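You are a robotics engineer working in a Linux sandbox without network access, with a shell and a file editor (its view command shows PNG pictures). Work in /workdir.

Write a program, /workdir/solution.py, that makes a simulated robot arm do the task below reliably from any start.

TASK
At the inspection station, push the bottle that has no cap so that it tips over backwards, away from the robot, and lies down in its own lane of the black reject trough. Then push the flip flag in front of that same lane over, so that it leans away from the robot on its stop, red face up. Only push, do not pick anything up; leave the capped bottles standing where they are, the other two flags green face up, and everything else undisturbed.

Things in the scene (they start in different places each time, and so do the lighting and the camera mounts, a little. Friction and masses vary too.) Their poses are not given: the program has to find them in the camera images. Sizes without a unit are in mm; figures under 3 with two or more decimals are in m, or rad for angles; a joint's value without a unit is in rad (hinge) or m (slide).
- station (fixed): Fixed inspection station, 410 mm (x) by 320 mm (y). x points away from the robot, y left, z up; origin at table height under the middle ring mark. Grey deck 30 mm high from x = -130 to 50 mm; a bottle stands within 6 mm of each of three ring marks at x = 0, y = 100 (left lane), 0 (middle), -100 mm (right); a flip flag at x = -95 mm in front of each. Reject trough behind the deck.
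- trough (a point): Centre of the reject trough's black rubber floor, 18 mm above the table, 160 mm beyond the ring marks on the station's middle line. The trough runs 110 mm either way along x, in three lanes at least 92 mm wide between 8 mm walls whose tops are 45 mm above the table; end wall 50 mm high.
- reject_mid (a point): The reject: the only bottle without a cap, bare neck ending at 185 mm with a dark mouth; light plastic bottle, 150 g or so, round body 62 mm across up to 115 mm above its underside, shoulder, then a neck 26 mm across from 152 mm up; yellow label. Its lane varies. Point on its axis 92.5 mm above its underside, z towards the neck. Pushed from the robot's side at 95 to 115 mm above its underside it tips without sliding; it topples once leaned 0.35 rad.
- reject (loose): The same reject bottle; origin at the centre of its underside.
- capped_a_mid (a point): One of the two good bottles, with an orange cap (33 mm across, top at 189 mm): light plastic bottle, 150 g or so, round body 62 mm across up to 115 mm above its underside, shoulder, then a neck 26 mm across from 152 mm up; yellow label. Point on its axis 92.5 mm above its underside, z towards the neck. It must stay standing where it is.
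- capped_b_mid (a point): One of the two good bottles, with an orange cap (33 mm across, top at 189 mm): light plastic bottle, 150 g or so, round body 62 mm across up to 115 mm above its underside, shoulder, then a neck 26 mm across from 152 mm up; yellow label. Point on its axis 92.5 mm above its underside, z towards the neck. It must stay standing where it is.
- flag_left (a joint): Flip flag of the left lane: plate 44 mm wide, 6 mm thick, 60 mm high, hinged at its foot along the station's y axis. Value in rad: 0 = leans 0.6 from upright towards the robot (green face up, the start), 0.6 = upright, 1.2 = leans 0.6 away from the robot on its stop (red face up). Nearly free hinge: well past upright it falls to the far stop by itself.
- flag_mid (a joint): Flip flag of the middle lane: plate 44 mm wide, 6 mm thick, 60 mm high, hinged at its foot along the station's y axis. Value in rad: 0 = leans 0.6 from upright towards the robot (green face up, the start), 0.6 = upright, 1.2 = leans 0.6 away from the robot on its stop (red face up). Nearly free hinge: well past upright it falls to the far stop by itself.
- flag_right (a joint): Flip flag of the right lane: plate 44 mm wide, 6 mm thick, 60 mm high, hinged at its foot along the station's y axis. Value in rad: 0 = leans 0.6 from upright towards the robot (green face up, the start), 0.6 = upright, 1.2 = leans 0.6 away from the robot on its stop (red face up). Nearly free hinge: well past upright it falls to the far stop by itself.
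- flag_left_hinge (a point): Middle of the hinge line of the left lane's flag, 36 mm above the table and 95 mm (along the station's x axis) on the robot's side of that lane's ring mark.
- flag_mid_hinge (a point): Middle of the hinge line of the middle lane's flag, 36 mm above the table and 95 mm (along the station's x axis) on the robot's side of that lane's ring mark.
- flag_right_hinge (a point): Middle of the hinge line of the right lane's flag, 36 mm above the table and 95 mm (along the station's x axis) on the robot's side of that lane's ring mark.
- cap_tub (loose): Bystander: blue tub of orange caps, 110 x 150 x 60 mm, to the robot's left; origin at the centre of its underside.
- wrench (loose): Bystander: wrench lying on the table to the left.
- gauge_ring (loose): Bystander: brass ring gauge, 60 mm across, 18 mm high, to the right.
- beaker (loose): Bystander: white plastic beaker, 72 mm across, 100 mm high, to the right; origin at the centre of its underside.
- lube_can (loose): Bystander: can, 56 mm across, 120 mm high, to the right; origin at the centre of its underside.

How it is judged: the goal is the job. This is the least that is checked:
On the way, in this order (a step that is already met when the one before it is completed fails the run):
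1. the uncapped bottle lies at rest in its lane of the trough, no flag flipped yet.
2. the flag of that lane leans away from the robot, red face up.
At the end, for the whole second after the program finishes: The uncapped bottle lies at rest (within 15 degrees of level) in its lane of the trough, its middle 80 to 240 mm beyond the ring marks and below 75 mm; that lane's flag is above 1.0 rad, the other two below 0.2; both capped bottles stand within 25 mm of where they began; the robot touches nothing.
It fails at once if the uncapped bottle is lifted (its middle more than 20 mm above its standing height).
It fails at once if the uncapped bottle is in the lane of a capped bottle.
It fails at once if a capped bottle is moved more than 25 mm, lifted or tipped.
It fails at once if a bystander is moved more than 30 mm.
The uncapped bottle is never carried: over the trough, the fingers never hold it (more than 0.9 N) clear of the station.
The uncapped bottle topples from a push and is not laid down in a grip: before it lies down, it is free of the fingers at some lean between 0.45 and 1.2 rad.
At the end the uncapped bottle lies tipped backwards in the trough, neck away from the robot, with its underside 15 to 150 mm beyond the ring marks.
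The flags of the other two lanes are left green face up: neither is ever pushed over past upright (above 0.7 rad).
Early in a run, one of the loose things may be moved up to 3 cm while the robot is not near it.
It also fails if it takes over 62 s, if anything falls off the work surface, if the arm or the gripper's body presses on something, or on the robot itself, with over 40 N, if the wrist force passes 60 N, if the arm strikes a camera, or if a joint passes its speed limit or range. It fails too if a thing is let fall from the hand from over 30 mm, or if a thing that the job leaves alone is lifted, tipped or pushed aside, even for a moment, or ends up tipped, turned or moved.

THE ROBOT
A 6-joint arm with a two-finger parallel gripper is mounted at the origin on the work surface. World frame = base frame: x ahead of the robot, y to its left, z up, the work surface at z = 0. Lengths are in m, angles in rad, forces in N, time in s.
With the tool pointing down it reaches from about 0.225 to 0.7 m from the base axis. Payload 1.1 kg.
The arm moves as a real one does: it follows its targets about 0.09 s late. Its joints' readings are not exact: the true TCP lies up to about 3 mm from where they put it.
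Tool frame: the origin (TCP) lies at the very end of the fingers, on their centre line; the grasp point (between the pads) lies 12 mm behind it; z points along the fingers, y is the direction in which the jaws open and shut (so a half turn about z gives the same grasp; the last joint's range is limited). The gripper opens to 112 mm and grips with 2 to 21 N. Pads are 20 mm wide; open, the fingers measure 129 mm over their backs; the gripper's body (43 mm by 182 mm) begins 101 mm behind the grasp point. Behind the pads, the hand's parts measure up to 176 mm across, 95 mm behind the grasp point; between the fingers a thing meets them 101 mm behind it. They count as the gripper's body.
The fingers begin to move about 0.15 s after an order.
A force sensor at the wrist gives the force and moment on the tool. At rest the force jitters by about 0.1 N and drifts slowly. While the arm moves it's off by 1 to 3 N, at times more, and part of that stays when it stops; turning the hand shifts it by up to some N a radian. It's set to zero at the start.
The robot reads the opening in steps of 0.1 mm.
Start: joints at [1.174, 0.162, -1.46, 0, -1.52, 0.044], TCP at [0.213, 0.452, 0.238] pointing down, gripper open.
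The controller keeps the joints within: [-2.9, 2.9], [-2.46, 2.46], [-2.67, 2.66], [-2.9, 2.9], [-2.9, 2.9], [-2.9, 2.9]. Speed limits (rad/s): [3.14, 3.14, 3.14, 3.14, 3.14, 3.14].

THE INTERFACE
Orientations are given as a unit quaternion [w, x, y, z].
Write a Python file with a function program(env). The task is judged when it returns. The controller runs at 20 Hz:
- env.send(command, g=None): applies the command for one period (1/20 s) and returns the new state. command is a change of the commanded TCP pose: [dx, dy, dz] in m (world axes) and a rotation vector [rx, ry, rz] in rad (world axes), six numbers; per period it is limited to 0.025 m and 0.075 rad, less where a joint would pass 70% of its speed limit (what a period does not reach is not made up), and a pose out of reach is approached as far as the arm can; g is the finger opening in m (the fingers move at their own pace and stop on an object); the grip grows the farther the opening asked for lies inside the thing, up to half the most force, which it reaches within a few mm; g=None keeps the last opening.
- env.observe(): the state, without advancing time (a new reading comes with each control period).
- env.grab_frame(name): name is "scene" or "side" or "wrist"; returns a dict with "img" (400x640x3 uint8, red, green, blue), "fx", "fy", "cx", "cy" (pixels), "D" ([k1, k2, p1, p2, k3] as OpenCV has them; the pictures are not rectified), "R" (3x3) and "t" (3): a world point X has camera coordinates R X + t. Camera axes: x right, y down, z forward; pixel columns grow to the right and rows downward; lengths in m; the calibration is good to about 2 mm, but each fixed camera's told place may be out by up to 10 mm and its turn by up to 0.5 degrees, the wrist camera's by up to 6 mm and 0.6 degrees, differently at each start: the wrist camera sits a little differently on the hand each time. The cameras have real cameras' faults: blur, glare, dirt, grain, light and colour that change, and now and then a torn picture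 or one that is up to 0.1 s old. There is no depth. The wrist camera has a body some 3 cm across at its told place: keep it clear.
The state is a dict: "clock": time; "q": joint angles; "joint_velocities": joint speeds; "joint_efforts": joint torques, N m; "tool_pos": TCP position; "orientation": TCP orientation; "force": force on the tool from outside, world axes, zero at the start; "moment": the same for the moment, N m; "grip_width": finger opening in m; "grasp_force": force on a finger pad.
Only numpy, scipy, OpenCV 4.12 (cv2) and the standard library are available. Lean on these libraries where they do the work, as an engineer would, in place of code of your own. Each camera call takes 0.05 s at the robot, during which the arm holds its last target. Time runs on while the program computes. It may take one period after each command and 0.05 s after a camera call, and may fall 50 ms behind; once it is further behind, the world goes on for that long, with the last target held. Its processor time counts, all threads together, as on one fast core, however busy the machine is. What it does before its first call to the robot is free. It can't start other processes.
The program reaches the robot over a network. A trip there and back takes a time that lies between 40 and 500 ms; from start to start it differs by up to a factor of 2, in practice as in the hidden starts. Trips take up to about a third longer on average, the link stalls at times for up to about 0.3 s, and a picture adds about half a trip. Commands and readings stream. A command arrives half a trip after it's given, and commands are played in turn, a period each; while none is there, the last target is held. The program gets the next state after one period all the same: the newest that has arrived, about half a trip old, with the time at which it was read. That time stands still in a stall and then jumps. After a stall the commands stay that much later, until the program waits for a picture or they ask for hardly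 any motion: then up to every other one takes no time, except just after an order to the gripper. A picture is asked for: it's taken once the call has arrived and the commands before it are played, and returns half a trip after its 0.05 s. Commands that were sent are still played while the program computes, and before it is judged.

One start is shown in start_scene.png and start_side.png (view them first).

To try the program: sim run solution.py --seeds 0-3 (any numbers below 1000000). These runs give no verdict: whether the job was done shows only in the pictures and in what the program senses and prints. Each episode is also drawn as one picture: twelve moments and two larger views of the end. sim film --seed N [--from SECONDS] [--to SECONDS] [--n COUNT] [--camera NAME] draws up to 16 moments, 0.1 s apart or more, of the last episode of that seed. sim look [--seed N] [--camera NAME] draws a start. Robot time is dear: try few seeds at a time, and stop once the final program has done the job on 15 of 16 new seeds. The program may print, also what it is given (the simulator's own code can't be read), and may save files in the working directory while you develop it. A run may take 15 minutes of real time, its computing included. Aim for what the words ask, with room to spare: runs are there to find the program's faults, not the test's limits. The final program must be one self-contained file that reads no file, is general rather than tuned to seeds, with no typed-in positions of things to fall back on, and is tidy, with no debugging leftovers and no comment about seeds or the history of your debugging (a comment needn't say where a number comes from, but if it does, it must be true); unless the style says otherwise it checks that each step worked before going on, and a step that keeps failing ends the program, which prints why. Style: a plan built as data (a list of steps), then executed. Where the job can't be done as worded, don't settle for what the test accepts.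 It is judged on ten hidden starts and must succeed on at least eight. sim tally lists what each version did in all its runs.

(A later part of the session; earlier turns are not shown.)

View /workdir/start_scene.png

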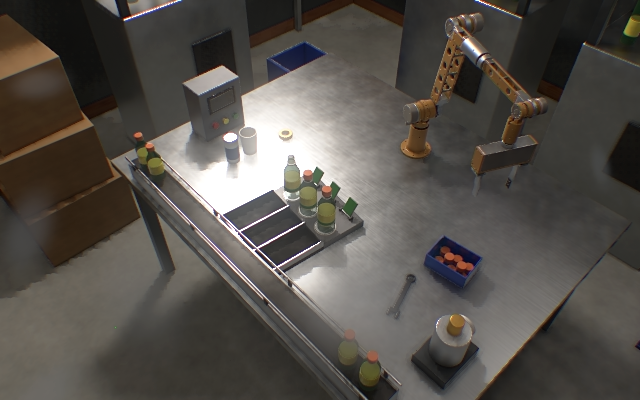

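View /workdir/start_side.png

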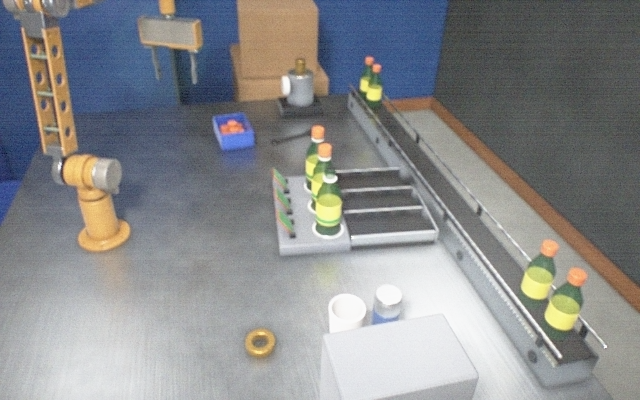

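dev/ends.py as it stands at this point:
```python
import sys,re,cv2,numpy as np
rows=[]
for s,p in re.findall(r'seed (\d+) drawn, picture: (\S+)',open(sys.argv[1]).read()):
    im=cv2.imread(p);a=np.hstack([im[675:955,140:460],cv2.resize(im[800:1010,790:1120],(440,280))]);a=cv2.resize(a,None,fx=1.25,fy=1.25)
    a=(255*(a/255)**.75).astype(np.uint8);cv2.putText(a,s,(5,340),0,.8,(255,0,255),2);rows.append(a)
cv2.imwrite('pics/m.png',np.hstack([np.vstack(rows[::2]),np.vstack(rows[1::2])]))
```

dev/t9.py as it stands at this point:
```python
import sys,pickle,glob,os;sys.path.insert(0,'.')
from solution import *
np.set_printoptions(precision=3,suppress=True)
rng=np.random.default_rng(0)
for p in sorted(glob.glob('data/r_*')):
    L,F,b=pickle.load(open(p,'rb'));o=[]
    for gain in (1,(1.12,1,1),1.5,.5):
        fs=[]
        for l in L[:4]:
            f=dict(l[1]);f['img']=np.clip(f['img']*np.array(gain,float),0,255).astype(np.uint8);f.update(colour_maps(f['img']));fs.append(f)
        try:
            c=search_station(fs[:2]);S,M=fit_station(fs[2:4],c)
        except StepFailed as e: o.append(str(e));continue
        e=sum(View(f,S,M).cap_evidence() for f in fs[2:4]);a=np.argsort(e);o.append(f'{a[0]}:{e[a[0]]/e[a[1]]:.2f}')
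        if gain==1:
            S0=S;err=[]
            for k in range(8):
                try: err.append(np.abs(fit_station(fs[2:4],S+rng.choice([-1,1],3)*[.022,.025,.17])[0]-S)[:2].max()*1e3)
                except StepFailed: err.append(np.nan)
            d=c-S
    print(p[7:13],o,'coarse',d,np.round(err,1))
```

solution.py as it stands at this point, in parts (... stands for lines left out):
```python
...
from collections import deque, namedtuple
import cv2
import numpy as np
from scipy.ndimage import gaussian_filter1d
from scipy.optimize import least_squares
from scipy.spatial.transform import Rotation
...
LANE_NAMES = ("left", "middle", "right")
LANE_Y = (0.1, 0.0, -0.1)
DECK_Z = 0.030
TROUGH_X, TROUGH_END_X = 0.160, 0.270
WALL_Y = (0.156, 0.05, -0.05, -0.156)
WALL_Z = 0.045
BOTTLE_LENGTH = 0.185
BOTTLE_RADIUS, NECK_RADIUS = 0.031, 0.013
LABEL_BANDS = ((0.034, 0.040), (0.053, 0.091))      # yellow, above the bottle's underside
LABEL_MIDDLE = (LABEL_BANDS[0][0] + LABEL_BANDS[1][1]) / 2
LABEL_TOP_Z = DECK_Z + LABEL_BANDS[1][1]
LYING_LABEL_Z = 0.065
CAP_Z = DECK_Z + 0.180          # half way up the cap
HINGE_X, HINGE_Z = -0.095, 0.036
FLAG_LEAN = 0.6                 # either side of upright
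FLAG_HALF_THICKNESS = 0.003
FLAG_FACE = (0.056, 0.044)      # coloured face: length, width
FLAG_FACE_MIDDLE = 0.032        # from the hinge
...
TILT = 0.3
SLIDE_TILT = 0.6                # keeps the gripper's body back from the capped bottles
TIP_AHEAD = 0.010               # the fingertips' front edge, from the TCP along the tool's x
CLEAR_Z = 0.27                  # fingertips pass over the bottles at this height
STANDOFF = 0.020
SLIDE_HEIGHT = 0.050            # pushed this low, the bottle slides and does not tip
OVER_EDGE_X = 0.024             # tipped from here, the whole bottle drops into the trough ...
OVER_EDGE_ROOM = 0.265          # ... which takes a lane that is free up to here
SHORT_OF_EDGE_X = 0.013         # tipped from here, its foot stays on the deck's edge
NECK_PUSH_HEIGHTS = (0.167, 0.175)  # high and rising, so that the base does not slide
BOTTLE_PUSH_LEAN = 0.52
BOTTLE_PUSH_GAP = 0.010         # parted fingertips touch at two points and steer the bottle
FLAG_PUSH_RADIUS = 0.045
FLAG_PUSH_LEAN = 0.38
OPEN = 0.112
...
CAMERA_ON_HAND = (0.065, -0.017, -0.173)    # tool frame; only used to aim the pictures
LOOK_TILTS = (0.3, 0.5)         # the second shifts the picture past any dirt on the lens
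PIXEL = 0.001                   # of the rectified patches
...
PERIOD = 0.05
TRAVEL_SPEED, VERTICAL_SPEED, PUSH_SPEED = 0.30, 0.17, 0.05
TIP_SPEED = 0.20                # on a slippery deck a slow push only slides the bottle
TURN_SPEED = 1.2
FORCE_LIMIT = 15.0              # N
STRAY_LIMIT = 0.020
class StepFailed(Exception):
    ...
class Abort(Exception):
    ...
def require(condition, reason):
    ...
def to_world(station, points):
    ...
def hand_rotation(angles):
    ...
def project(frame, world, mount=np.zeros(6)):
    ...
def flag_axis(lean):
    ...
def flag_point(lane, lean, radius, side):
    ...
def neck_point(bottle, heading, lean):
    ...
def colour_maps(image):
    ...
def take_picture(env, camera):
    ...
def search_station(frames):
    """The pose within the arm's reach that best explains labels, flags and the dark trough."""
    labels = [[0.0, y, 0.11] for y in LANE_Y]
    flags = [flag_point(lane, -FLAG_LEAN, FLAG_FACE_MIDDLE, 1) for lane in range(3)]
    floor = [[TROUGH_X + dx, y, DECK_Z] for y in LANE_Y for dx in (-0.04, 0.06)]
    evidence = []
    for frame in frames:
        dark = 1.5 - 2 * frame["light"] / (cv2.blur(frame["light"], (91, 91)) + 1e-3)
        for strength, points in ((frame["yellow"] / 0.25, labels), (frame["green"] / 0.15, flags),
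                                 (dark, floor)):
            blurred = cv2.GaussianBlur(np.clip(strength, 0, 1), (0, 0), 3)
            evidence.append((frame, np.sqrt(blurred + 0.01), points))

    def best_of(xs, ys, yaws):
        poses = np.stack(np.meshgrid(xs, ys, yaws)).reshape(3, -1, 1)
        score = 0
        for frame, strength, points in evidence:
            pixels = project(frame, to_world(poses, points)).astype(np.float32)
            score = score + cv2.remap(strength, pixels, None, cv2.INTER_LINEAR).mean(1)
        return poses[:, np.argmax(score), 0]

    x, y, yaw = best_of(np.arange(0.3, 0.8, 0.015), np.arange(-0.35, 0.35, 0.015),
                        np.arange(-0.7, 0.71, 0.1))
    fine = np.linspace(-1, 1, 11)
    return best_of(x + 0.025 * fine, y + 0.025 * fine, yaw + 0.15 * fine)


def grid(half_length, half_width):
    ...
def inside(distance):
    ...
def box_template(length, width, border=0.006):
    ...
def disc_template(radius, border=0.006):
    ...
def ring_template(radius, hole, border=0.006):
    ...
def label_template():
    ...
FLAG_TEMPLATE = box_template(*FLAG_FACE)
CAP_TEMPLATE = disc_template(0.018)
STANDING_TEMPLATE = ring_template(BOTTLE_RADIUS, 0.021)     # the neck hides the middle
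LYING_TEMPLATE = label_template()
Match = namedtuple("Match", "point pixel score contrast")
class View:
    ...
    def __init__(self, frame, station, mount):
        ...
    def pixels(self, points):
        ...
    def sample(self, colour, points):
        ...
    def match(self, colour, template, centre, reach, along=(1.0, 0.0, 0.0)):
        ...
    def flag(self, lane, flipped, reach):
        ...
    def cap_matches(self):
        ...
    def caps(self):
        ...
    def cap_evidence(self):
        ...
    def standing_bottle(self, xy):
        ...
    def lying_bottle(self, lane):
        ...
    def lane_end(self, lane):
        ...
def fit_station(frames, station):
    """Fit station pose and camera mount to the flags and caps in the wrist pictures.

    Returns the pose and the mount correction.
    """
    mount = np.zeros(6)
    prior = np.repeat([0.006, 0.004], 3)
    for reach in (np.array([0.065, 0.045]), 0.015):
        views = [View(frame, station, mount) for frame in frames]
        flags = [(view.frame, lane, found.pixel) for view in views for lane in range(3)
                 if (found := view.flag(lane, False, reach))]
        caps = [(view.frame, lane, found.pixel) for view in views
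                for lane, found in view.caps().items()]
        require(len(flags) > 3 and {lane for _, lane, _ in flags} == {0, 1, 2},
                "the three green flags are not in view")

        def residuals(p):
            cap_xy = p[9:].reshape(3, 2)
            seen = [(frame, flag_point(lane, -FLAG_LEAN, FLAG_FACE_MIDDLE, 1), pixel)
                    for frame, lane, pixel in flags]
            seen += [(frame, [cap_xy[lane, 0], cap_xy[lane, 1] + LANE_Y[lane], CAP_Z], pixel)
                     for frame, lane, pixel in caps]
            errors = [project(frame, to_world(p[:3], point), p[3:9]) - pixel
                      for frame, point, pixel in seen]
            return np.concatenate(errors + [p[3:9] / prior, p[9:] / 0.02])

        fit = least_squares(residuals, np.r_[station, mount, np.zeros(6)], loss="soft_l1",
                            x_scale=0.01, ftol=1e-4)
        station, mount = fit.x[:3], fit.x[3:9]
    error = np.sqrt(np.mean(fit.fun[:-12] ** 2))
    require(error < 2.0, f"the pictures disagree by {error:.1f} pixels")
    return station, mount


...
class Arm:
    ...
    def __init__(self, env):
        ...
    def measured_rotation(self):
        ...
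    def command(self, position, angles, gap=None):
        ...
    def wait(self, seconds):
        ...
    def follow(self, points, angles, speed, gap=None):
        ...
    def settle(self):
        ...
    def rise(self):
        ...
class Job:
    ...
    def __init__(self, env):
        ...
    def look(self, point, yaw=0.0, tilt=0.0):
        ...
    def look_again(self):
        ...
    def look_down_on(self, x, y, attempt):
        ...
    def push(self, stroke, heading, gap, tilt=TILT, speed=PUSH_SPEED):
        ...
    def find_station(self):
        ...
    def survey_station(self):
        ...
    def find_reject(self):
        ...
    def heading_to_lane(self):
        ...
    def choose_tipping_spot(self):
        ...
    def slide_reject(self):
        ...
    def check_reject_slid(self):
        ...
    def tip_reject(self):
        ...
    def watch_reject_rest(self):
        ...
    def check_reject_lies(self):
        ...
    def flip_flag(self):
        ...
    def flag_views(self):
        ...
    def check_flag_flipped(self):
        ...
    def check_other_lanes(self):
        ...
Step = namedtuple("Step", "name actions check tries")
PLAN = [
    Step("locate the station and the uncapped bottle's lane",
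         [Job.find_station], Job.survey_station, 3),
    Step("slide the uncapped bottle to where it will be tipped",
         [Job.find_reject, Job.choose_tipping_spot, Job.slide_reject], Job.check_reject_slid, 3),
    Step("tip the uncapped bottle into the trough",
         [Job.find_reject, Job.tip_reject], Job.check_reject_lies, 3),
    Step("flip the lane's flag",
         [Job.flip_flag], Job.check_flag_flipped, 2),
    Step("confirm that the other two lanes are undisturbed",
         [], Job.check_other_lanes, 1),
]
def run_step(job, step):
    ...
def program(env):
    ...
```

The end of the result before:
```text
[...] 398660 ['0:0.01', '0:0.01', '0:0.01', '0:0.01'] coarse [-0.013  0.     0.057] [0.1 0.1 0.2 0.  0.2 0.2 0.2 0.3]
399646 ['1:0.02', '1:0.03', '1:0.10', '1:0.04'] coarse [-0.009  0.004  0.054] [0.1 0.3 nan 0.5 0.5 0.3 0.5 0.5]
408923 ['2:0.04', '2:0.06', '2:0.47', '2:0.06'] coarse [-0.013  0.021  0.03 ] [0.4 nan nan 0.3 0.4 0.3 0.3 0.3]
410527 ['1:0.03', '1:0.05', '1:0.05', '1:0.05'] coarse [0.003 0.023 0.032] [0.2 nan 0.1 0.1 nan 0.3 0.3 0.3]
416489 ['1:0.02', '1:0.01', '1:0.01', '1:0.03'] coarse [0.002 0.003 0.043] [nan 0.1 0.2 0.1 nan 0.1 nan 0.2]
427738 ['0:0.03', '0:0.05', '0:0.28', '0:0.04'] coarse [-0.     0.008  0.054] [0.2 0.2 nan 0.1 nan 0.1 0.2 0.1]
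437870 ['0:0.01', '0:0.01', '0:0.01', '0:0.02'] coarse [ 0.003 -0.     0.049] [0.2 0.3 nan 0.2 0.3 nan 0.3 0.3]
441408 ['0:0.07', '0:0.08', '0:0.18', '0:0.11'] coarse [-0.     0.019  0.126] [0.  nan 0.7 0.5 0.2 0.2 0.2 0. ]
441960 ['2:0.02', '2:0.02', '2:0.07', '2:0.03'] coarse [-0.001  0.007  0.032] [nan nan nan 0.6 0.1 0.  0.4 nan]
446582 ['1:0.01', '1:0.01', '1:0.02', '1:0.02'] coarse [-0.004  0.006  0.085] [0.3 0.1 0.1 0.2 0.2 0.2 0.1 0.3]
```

```bash
cd /workdir; python3 - <<'E'
s=open('solution.py').read()
def rep(a,b):
    global s
    assert a in s,a
    s=s.replace(a,b)
rep("    for reach in (np.array([0.065, 0.045]), 0.015):","    for reach, lanes_needed in ((np.array([0.06, 0.04]), 2), (0.025, 2), (0.010, 3)):")
rep('''        require(len(flags) > 3 and {lane for _, lane, _ in flags} == {0, 1, 2},
''','''        require(len(flags) > lanes_needed <= len({lane for _, lane, _ in flags}),
''')
rep('''        require(len(flags) > lanes_needed <= len({lane for _, lane, _ in flags}),
''','''        lanes = {lane for _, lane, _ in flags}
        require(len(lanes) >= lanes_needed and len(flags) > lanes_needed,
''')
open('solution.py','w').write(s)
E
sed -i 's/except StepFailed: err.append(np.nan)/except StepFailed as e: err.append(np.nan);print("   ",e)/' dev/t9.py; python3 dev/t9.py
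```

```text
389691 ['2:0.05', '2:0.05', '2:0.10', '2:0.08'] coarse [ 0.001 -0.006 -0.044] [0.2 0.  0.  0.2 0.2 0.2 0.1 0.1]
398660 ['0:0.01', '0:0.01', '0:0.01', '0:0.01'] coarse [-0.013  0.     0.057] [0.1 0.1 0.2 0.2 0.1 0.1 0.1 0.3]
    the three green flags are not in view
399646 ['1:0.03', '1:0.03', '1:0.10', '1:0.04'] coarse [-0.009  0.004  0.056] [0.1 0.  nan 0.3 0.3 0.1 0.3 0.1]
408923 ['2:0.04', '2:0.06', '2:0.47', '2:0.06'] coarse [-0.013  0.02   0.028] [0.1 0.2 0.2 0.1 0.2 0.1 0.1 0.1]
410527 ['1:0.03', '1:0.05', '1:0.05', '1:0.05'] coarse [0.003 0.023 0.032] [0.2 0.1 0.1 0.2 0.1 0.2 0.2 0.2]
416489 ['1:0.02', '1:0.01', '1:0.01', '1:0.03'] coarse [0.002 0.003 0.044] [0.5 0.2 0.5 0.3 0.5 0.  0.5 0.5]
    the pictures disagree by 23.9 pixels
427738 ['0:0.03', '0:0.05', '0:0.28', '0:0.04'] coarse [-0.     0.008  0.054] [0.1 0.2 0.  0.2 nan 0.3 0.1 0.2]
437870 ['0:0.01', '0:0.01', '0:0.01', '0:0.02'] coarse [0.003 0.    0.049] [0.1 0.1 0.2 0.2 0.1 0.2 0.1 0.1]
    the three green flags are not in view
    the three green flags are not in view
441408 ['0:0.07', '0:0.08', '0:0.18', '0:0.11'] coarse [-0.     0.019  0.126] [0.4 nan nan 0.1 0.3 0.3 0.4 0.4]
    the three green flags are not in view
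    the three green flags are not in view
    the three green flags are not in view
441960 ['2:0.02', '2:0.02', '2:0.07', '2:0.03'] coarse [-0.001  0.006  0.032] [nan nan nan 0.2 0.2 0.3 0.2 0.2]
446582 ['1:0.01', '1:0.01', '1:0.02', '1:0.02'] coarse [-0.004  0.006  0.087] [0.4 0.2 0.2 0.2 0.2 0.2 0.2 0. ]
```

```bash
cd /workdir; cat > dev/t10.py <<'E'
import sys,pickle,glob,os;sys.path.insert(0,'.')
from solution import *
np.set_printoptions(precision=3,suppress=True)
for p in sorted(glob.glob('data/r_*')):
    L,F,b=pickle.load(open(p,'rb'));fs=[l[1] for l in L[:4]]
    for f in fs:f.update(colour_maps(f['img']))
    S,M=fit_station(fs[2:4],search_station(fs[:2]))
    print(p[7:13],'both',search_station(fs)-S,'wrist',search_station(fs[2:])-S,'scene',search_station(fs[:1])-S,'side',search_station(fs[1:2])-S)
E
python3 dev/t10.py
```

```text
389691 both [ 0.001 -0.021 -0.074] wrist [ 0.006 -0.026 -0.074] scene [-0.009 -0.011 -0.074] side [ 0.006  0.004 -0.034]
398660 both [-0.008  0.01   0.087] wrist [-0.008  0.015  0.087] scene [-0.023 -0.025 -0.113] side [-0.013  0.005  0.057]
399646 both [-0.004  0.014  0.116] wrist [0.006 0.019 0.116] scene [-0.014 -0.006 -0.044] side [-0.009  0.009  0.056]
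408923 both [-0.008  0.02   0.058] wrist [-0.008 -0.02  -0.102] scene [-0.023 -0.005 -0.072] side [-0.008  0.03   0.028]
410527 both [0.003 0.018 0.092] wrist [0.003 0.018 0.092] scene [-0.007  0.008 -0.068] side [0.003 0.023 0.032]
416489 both [ 0.002  0.003 -0.016] wrist [-0.008 -0.012 -0.126] scene [ 0.002 -0.007 -0.016] side [0.002 0.028 0.044]
427738 both [-0.005  0.018  0.094] wrist [-0.01  -0.017 -0.106] scene [-0.015 -0.017 -0.076] side [-0.005  0.023  0.054]
437870 both [-0.007  0.015  0.119] wrist [-0.012  0.02   0.089] scene [0.018 0.01  0.069] side [-0.002 -0.005  0.089]
441408 both [-0.005  0.019  0.156] wrist [-0.    -0.026 -0.084] scene [0.01  0.019 0.096] side [-0.005  0.019  0.096]
441960 both [-0.006  0.016  0.092] wrist [-0.011  0.021  0.092] scene [-0.006 -0.014 -0.108] side [0.004 0.006 0.062]
446582 both [-0.004  0.016  0.117] wrist [-0.004  0.016  0.117] scene [-0.014 -0.024 -0.043] side [-0.004  0.031  0.057]
```

```bash
cd /workdir; python3 - <<'E'
s=open('solution.py').read()
a="    floor = [[TROUGH_X + dx, y, DECK_Z] for y in LANE_Y for dx in (-0.04, 0.06)]\n"
assert a in s
s=s.replace(a,"    floor = [[TROUGH_X + dx, y + dy, DECK_Z]\n             for y in LANE_Y for dx, dy in ((-0.06, 0.0), (0.04, -0.032), (0.04, 0.032))]\n")
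open('solution.py','w').write(s)
E
python3 dev/t10.py
```

```text
389691 both [-0.004 -0.001 -0.004] wrist [-0.004 -0.001 -0.034] scene [ 0.006  0.004 -0.004] side [ 0.006  0.004 -0.034]
398660 both [-0.013  0.     0.016] wrist [-0.013  0.005 -0.014] scene [-0.023 -0.005  0.046] side [-0.013  0.     0.016]
399646 both [-0.014  0.004  0.016] wrist [-0.014  0.004  0.016] scene [-0.009 -0.001 -0.014] side [-0.009  0.004  0.046]
408923 both [-0.013  0.005 -0.001] wrist [-0.013  0.    -0.001] scene [-0.023  0.    -0.031] side [-0.008  0.03   0.029]
410527 both [-0.002  0.013 -0.008] wrist [-0.012  0.008 -0.008] scene [-0.007  0.013 -0.008] side [0.003 0.013 0.002]
416489 both [0.007 0.008 0.075] wrist [-0.003  0.018  0.045] scene [ 0.007 -0.007 -0.025] side [0.002 0.018 0.015]
427738 both [-0.01  -0.002 -0.026] wrist [-0.005 -0.017 -0.126] scene [-0.015 -0.012 -0.006] side [-0.     0.013  0.054]
437870 both [-0.007 -0.015 -0.078] wrist [-0.017  0.005  0.012] scene [0.013 0.    0.022] side [ 0.003 -0.01  -0.008]
441408 both [-0.01  -0.    -0.032] wrist [-0.01  -0.    -0.032] scene [0.01  0.025 0.128] side [-0.     0.005  0.028]
441960 both [-0.011  0.001  0.022] wrist [-0.016  0.006 -0.008] scene [-0.011 -0.009 -0.008] side [ 0.004 -0.004  0.032]
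446582 both [-0.014 -0.014 -0.053] wrist [-0.014 -0.009 -0.083] scene [-0.014 -0.019  0.017] side [-0.004  0.021  0.047]
```

```bash
cd /workdir; python3 dev/t9.py | grep coarse | cut -c1-90; python3 -m pyflakes solution.py 2>&1 | head -3; (sim run solution.py --seeds 301; sim run solution.py --seeds 307; sim run solution.py --seeds 400-407 | tee dev/final5.txt) | grep -v -e 'done: [lstf]' -e drawn -e printed; python3 dev/ends.py dev/final5.txt
```

View /workdir/pics/m.png

```text
389691 ['2:0.05', '2:0.05', '2:0.10', '2:0.08'] coarse [ 0.006  0.004 -0.004] [0.1 0.2 0.2
398660 ['0:0.01', '0:0.01', '0:0.01', '0:0.01'] coarse [-0.013  0.     0.016] [0.1 0.1 0.2
399646 ['1:0.03', '1:0.03', '1:0.10', '1:0.04'] coarse [-0.009  0.004  0.016] [0.1 0.1 nan
408923 ['2:0.04', '2:0.06', '2:0.47', '2:0.06'] coarse [-0.013  0.015  0.029] [0.3 0.3 0.3
410527 ['1:0.03', '1:0.05', '1:0.05', '1:0.05'] coarse [0.003 0.018 0.002] [0.3 0.3 0.2 0.
416489 ['1:0.02', '1:0.01', '1:0.01', '1:0.03'] coarse [0.007 0.003 0.015] [0.3 0.2 0.3 0.
427738 ['0:0.03', '0:0.05', '0:0.28', '0:0.04'] coarse [-0.     0.008  0.054] [0.1 0.2 0. 
437870 ['0:0.01', '0:0.01', '0:0.01', '0:0.02'] coarse [ 0.003 -0.005 -0.008] [0.1 0.2 0.1
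441408 ['0:0.07', '0:0.08', '0:0.18', '0:0.11'] coarse [0.005 0.01  0.068] [0.3 nan nan 0.
441960 ['2:0.02', '2:0.02', '2:0.07', '2:0.03'] coarse [-0.001  0.001 -0.008] [nan nan nan
446582 ['1:0.01', '1:0.01', '1:0.02', '1:0.02'] coarse [-0.004 -0.004  0.017] [0.3 0.  0. 
seed 301: ran (39.81 s, 0.15 s of it while the program computed)
  peaks (forces smoothed over 0.04 s; joint_speed as a share of its limit): {'wrist_N': 1.88, 'joint_speed': 0.56}
    the bottle in the left lane has no cap
    its lane is free up to 270 mm beyond the ring marks
    it lies with its underside 81 mm beyond the ring marks
    done: confirm that the other two lanes are undisturbed
1 run
seed 307: ran (38.23 s, 0.28 s of it while the program computed)
  peaks (forces smoothed over 0.04 s; joint_speed as a share of its limit): {'wrist_N': 2.51, 'joint_speed': 0.57}
    the bottle in the right lane has no cap
    its lane is free up to 245 mm beyond the ring marks
    it lies with its underside 37 mm beyond the ring marks
    done: confirm that the other two lanes are undisturbed
1 run
seed 400: ran (41.08 s, 0.21 s of it while the program computed)
  peaks (forces smoothed over 0.04 s; joint_speed as a share of its limit): {'wrist_N': 2.42, 'joint_speed': 0.56}
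    the bottle in the left lane has no cap
    its lane is free up to 269 mm beyond the ring marks
    it lies with its underside 74 mm beyond the ring marks
    done: confirm that the other two lanes are undisturbed
seed 401: ran (38.64 s, 0.27 s of it while the program computed)
  peaks (forces smoothed over 0.04 s; joint_speed as a share of its limit): {'wrist_N': 1.64, 'joint_speed': 0.57}
    the bottle in the middle lane has no cap
    its lane is free up to 249 mm beyond the ring marks
    it lies with its underside 32 mm beyond the ring marks
    done: confirm that the other two lanes are undisturbed
seed 402: ran (38.28 s, 0.23 s of it while the program computed)
  peaks (forces smoothed over 0.04 s; joint_speed as a share of its limit): {'wrist_N': 2.39, 'joint_speed': 0.56}
    the bottle in the middle lane has no cap
    its lane is free up to 270 mm beyond the ring marks
    it lies with its underside 73 mm beyond the ring marks
    done: confirm that the other two lanes are undisturbed
seed 403: ran (38.47 s, 0.19 s of it while the program computed)
  peaks (forces smoothed over 0.04 s; joint_speed as a share of its limit): {'wrist_N': 2.34, 'joint_speed': 0.57}
    the bottle in the left lane has no cap
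    its lane is free up to 270 mm beyond the ring marks
    it lies with its underside 75 mm beyond the ring marks
    done: confirm that the other two lanes are undisturbed
seed 404: ran (38.47 s, 0.16 s of it while the program computed)
  peaks (forces smoothed over 0.04 s; joint_speed as a share of its limit): {'wrist_N': 1.65, 'joint_speed': 0.57}
    the bottle in the right lane has no cap
    its lane is free up to 270 mm beyond the ring marks
    it lies with its underside 76 mm beyond the ring marks
    done: confirm that the other two lanes are undisturbed
seed 405: ran (39.48 s, 0.23 s of it while the program computed)
  peaks (forces smoothed over 0.04 s; joint_speed as a share of its limit): {'wrist_N': 1.7, 'joint_speed': 0.57}
    the bottle in the middle lane has no cap
    its lane is free up to 243 mm beyond the ring marks
    it lies with its underside 40 mm beyond the ring marks
    done: confirm that the other two lanes are undisturbed
seed 406: ran (38.81 s, 0.25 s of it while the program computed)
  peaks (forces smoothed over 0.04 s; joint_speed as a share of its limit): {'wrist_N': 3.25, 'joint_speed': 0.56}
    the bottle in the left lane has no cap
    its lane is free up to 270 mm beyond the ring marks
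    it lies with its underside 72 mm beyond the ring marks
    done: confirm that the other two lanes are undisturbed
seed 407: ran (39.63 s, 0.21 s of it while the program computed)
  peaks (forces smoothed over 0.04 s; joint_speed as a share of its limit): {'wrist_N': 3.37, 'joint_speed': 0.55}
    the bottle in the middle lane has no cap
    its lane is free up to 270 mm beyond the ring marks
    it lies with its underside 73 mm beyond the ring marks
    done: confirm that the other two lanes are undisturbed
8 run
```

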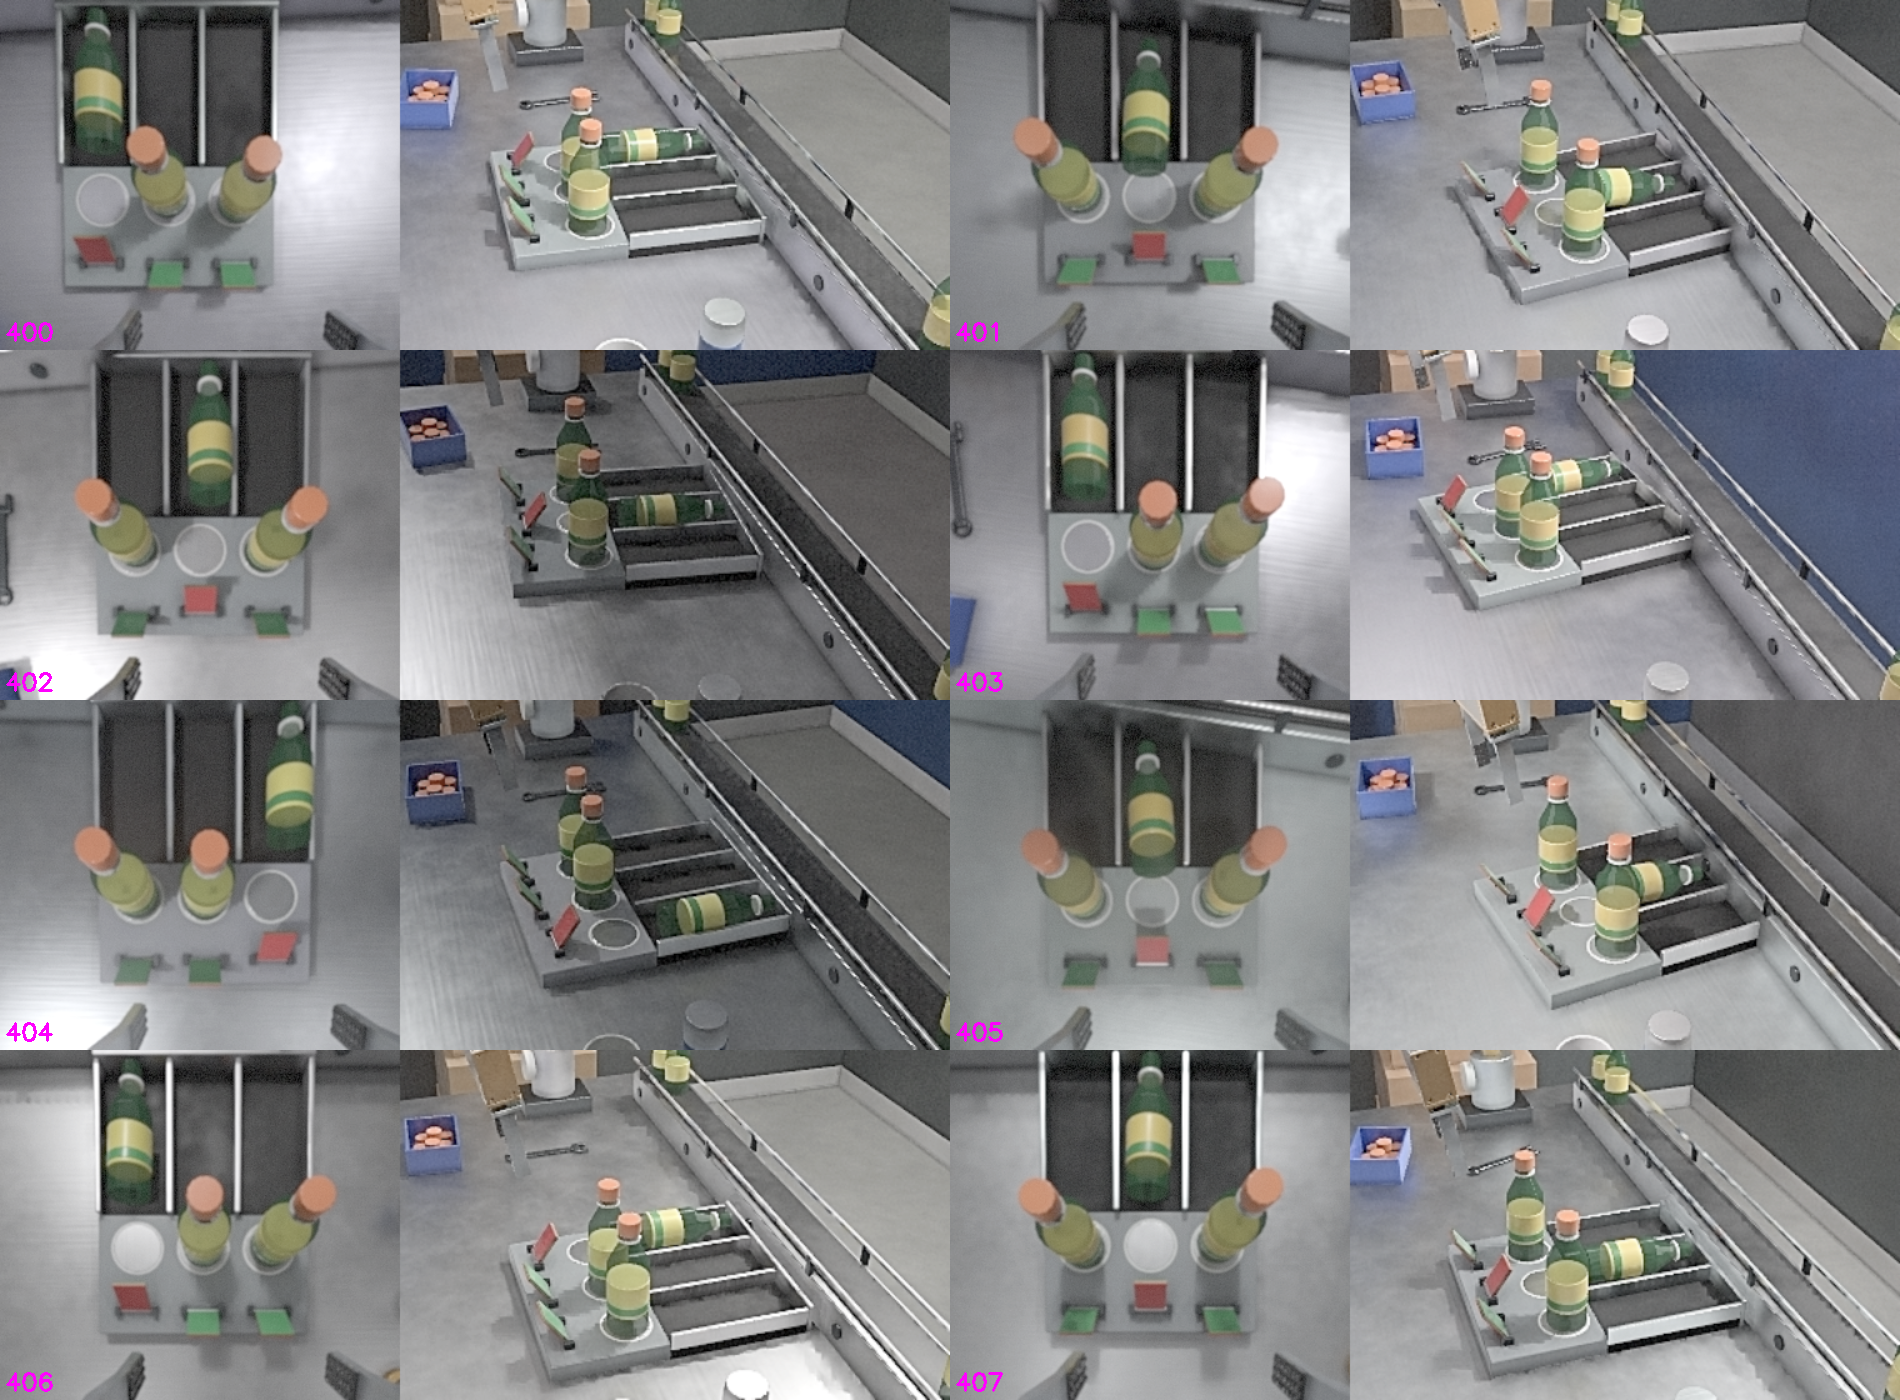

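```bash
cd /workdir; sim run solution.py --seeds 408-415 | tee dev/final6.txt | grep -v -e 'done: [lstf]' -e drawn -e printed; python3 dev/ends.py dev/final6.txt; sim tally | tail -8; grep -n -i -e seed -e 'open(' -e pickle solution.py
```

View /workdir/pics/m.png

```text
seed 408: ran (38.91 s, 0.29 s of it while the program computed)
  peaks (forces smoothed over 0.04 s; joint_speed as a share of its limit): {'wrist_N': 2.04, 'joint_speed': 0.58}
    the bottle in the right lane has no cap
    its lane is free up to 270 mm beyond the ring marks
    it lies with its underside 72 mm beyond the ring marks
    done: confirm that the other two lanes are undisturbed
seed 409: ran (38.87 s, 0.23 s of it while the program computed)
  peaks (forces smoothed over 0.04 s; joint_speed as a share of its limit): {'wrist_N': 1.98, 'joint_speed': 0.56}
    the bottle in the left lane has no cap
    its lane is free up to 270 mm beyond the ring marks
    it lies with its underside 72 mm beyond the ring marks
    done: confirm that the other two lanes are undisturbed
seed 410: ran (38.3 s, 0.24 s of it while the program computed)
  peaks (forces smoothed over 0.04 s; joint_speed as a share of its limit): {'wrist_N': 1.95, 'joint_speed': 0.57}
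    the bottle in the right lane has no cap
    its lane is free up to 269 mm beyond the ring marks
    it lies with its underside 74 mm beyond the ring marks
    done: confirm that the other two lanes are undisturbed
seed 411: ran (38.23 s, 0.24 s of it while the program computed)
  peaks (forces smoothed over 0.04 s; joint_speed as a share of its limit): {'wrist_N': 2.91, 'joint_speed': 0.56}
    the bottle in the left lane has no cap
    its lane is free up to 269 mm beyond the ring marks
    it lies with its underside 76 mm beyond the ring marks
    done: confirm that the other two lanes are undisturbed
seed 412: ran (39.07 s, 0.16 s of it while the program computed)
  peaks (forces smoothed over 0.04 s; joint_speed as a share of its limit): {'wrist_N': 3.05, 'joint_speed': 0.57}
    the bottle in the middle lane has no cap
    its lane is free up to 256 mm beyond the ring marks
    it lies with its underside 39 mm beyond the ring marks
    done: confirm that the other two lanes are undisturbed
seed 413: ran (38.33 s, 0.21 s of it while the program computed)
  peaks (forces smoothed over 0.04 s; joint_speed as a share of its limit): {'wrist_N': 2.36, 'joint_speed': 0.55}
    the bottle in the middle lane has no cap
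    its lane is free up to 270 mm beyond the ring marks
    it lies with its underside 75 mm beyond the ring marks
    done: confirm that the other two lanes are undisturbed
seed 414: ran (39.58 s, 0.16 s of it while the program computed)
  peaks (forces smoothed over 0.04 s; joint_speed as a share of its limit): {'wrist_N': 3.13, 'joint_speed': 0.58}
    the bottle in the middle lane has no cap
    its lane is free up to 266 mm beyond the ring marks
    it lies with its underside 74 mm beyond the ring marks
    done: confirm that the other two lanes are undisturbed
seed 415: ran (38.36 s, 0.2 s of it while the program computed)
  peaks (forces smoothed over 0.04 s; joint_speed as a share of its limit): {'wrist_N': 2.45, 'joint_speed': 0.58}
    the bottle in the left lane has no cap
    its lane is free up to 249 mm beyond the ring marks
    it lies with its underside 34 mm beyond the ring marks
    done: confirm that the other two lanes are undisturbed
8 run
version 8, dev/forced.py: 1 runs, on seeds 1; peak wrist force 2 N, highest fall 3 mm, largest shift of a thing to be left alone 0 mm
version 9, solution.py: 16 runs, on seeds 100-115; peak wrist force 4 N, highest fall 14 mm, largest shift of a thing to be left alone 0 mm
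version 10, solution.py: 9 runs, on seeds 113,200-207; peak wrist force 4 N, highest fall 17 mm, largest shift of a thing to be left alone 0 mm
version 11, dev/survey_only.py: 1 runs, on seeds 205; peak wrist force 4 N, highest fall 0 mm, largest shift of a thing to be left alone 0 mm
version 12, solution.py: 8 runs, on seeds 300-307; peak wrist force 4 N, highest fall 13 mm, largest shift of a thing to be left alone 0 mm
version 13, dev/survey_only.py: 1 runs, on seeds 301; peak wrist force 1 N, highest fall 0 mm, largest shift of a thing to be left alone 0 mm
version 14, dev/logged.py: 1 runs, on seeds 307; peak wrist force 2 N, highest fall 2 mm, largest shift of a thing to be left alone 0 mm
version 15, solution.py as it stands: 18 runs, on seeds 301,307,400-415; peak wrist force 3 N, highest fall 17 mm, largest shift of a thing to be left alone 0 mm
```

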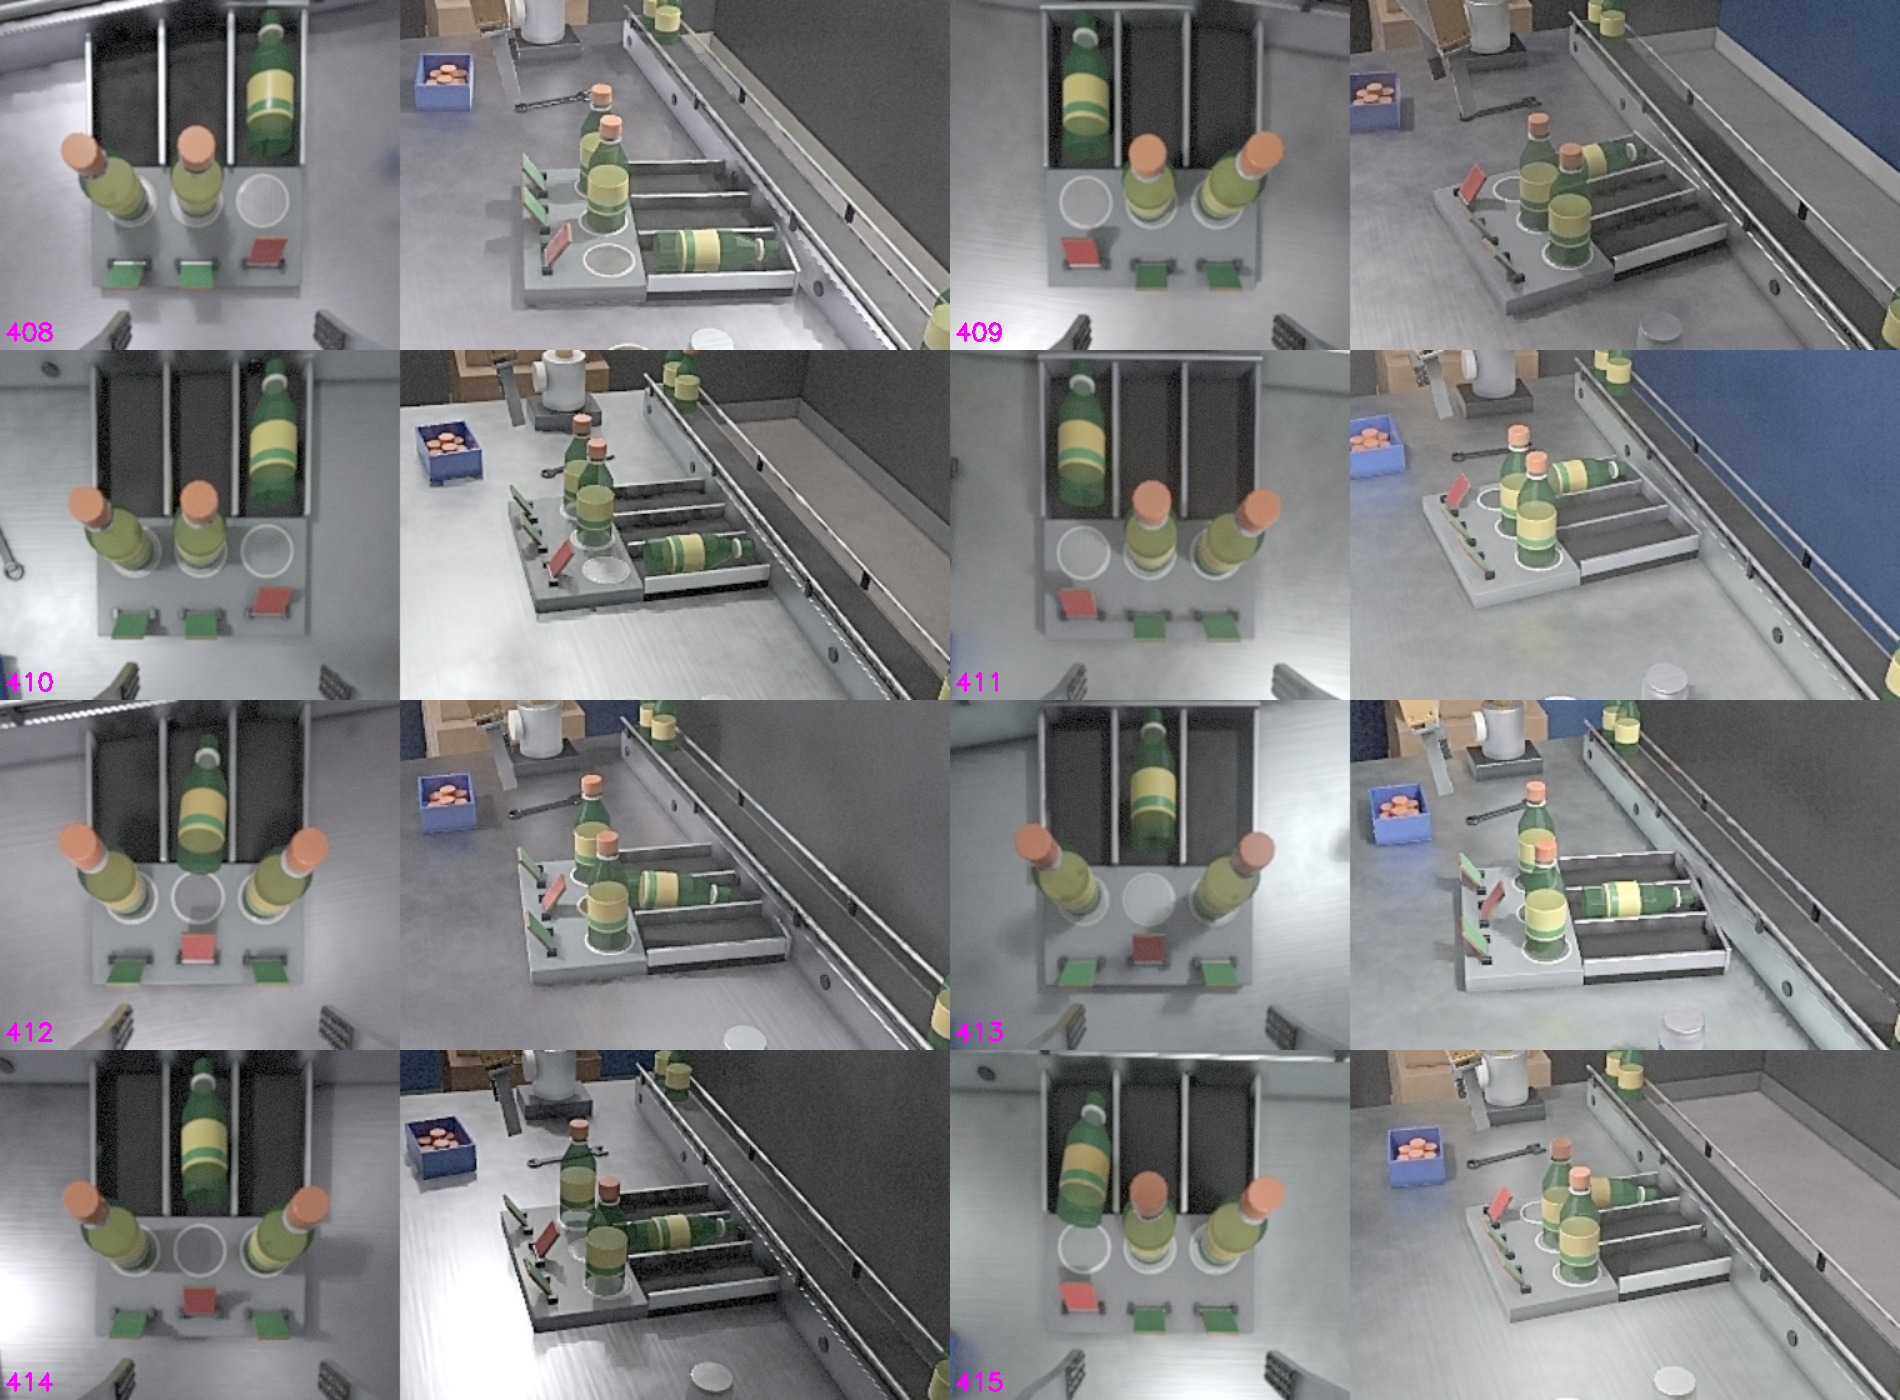

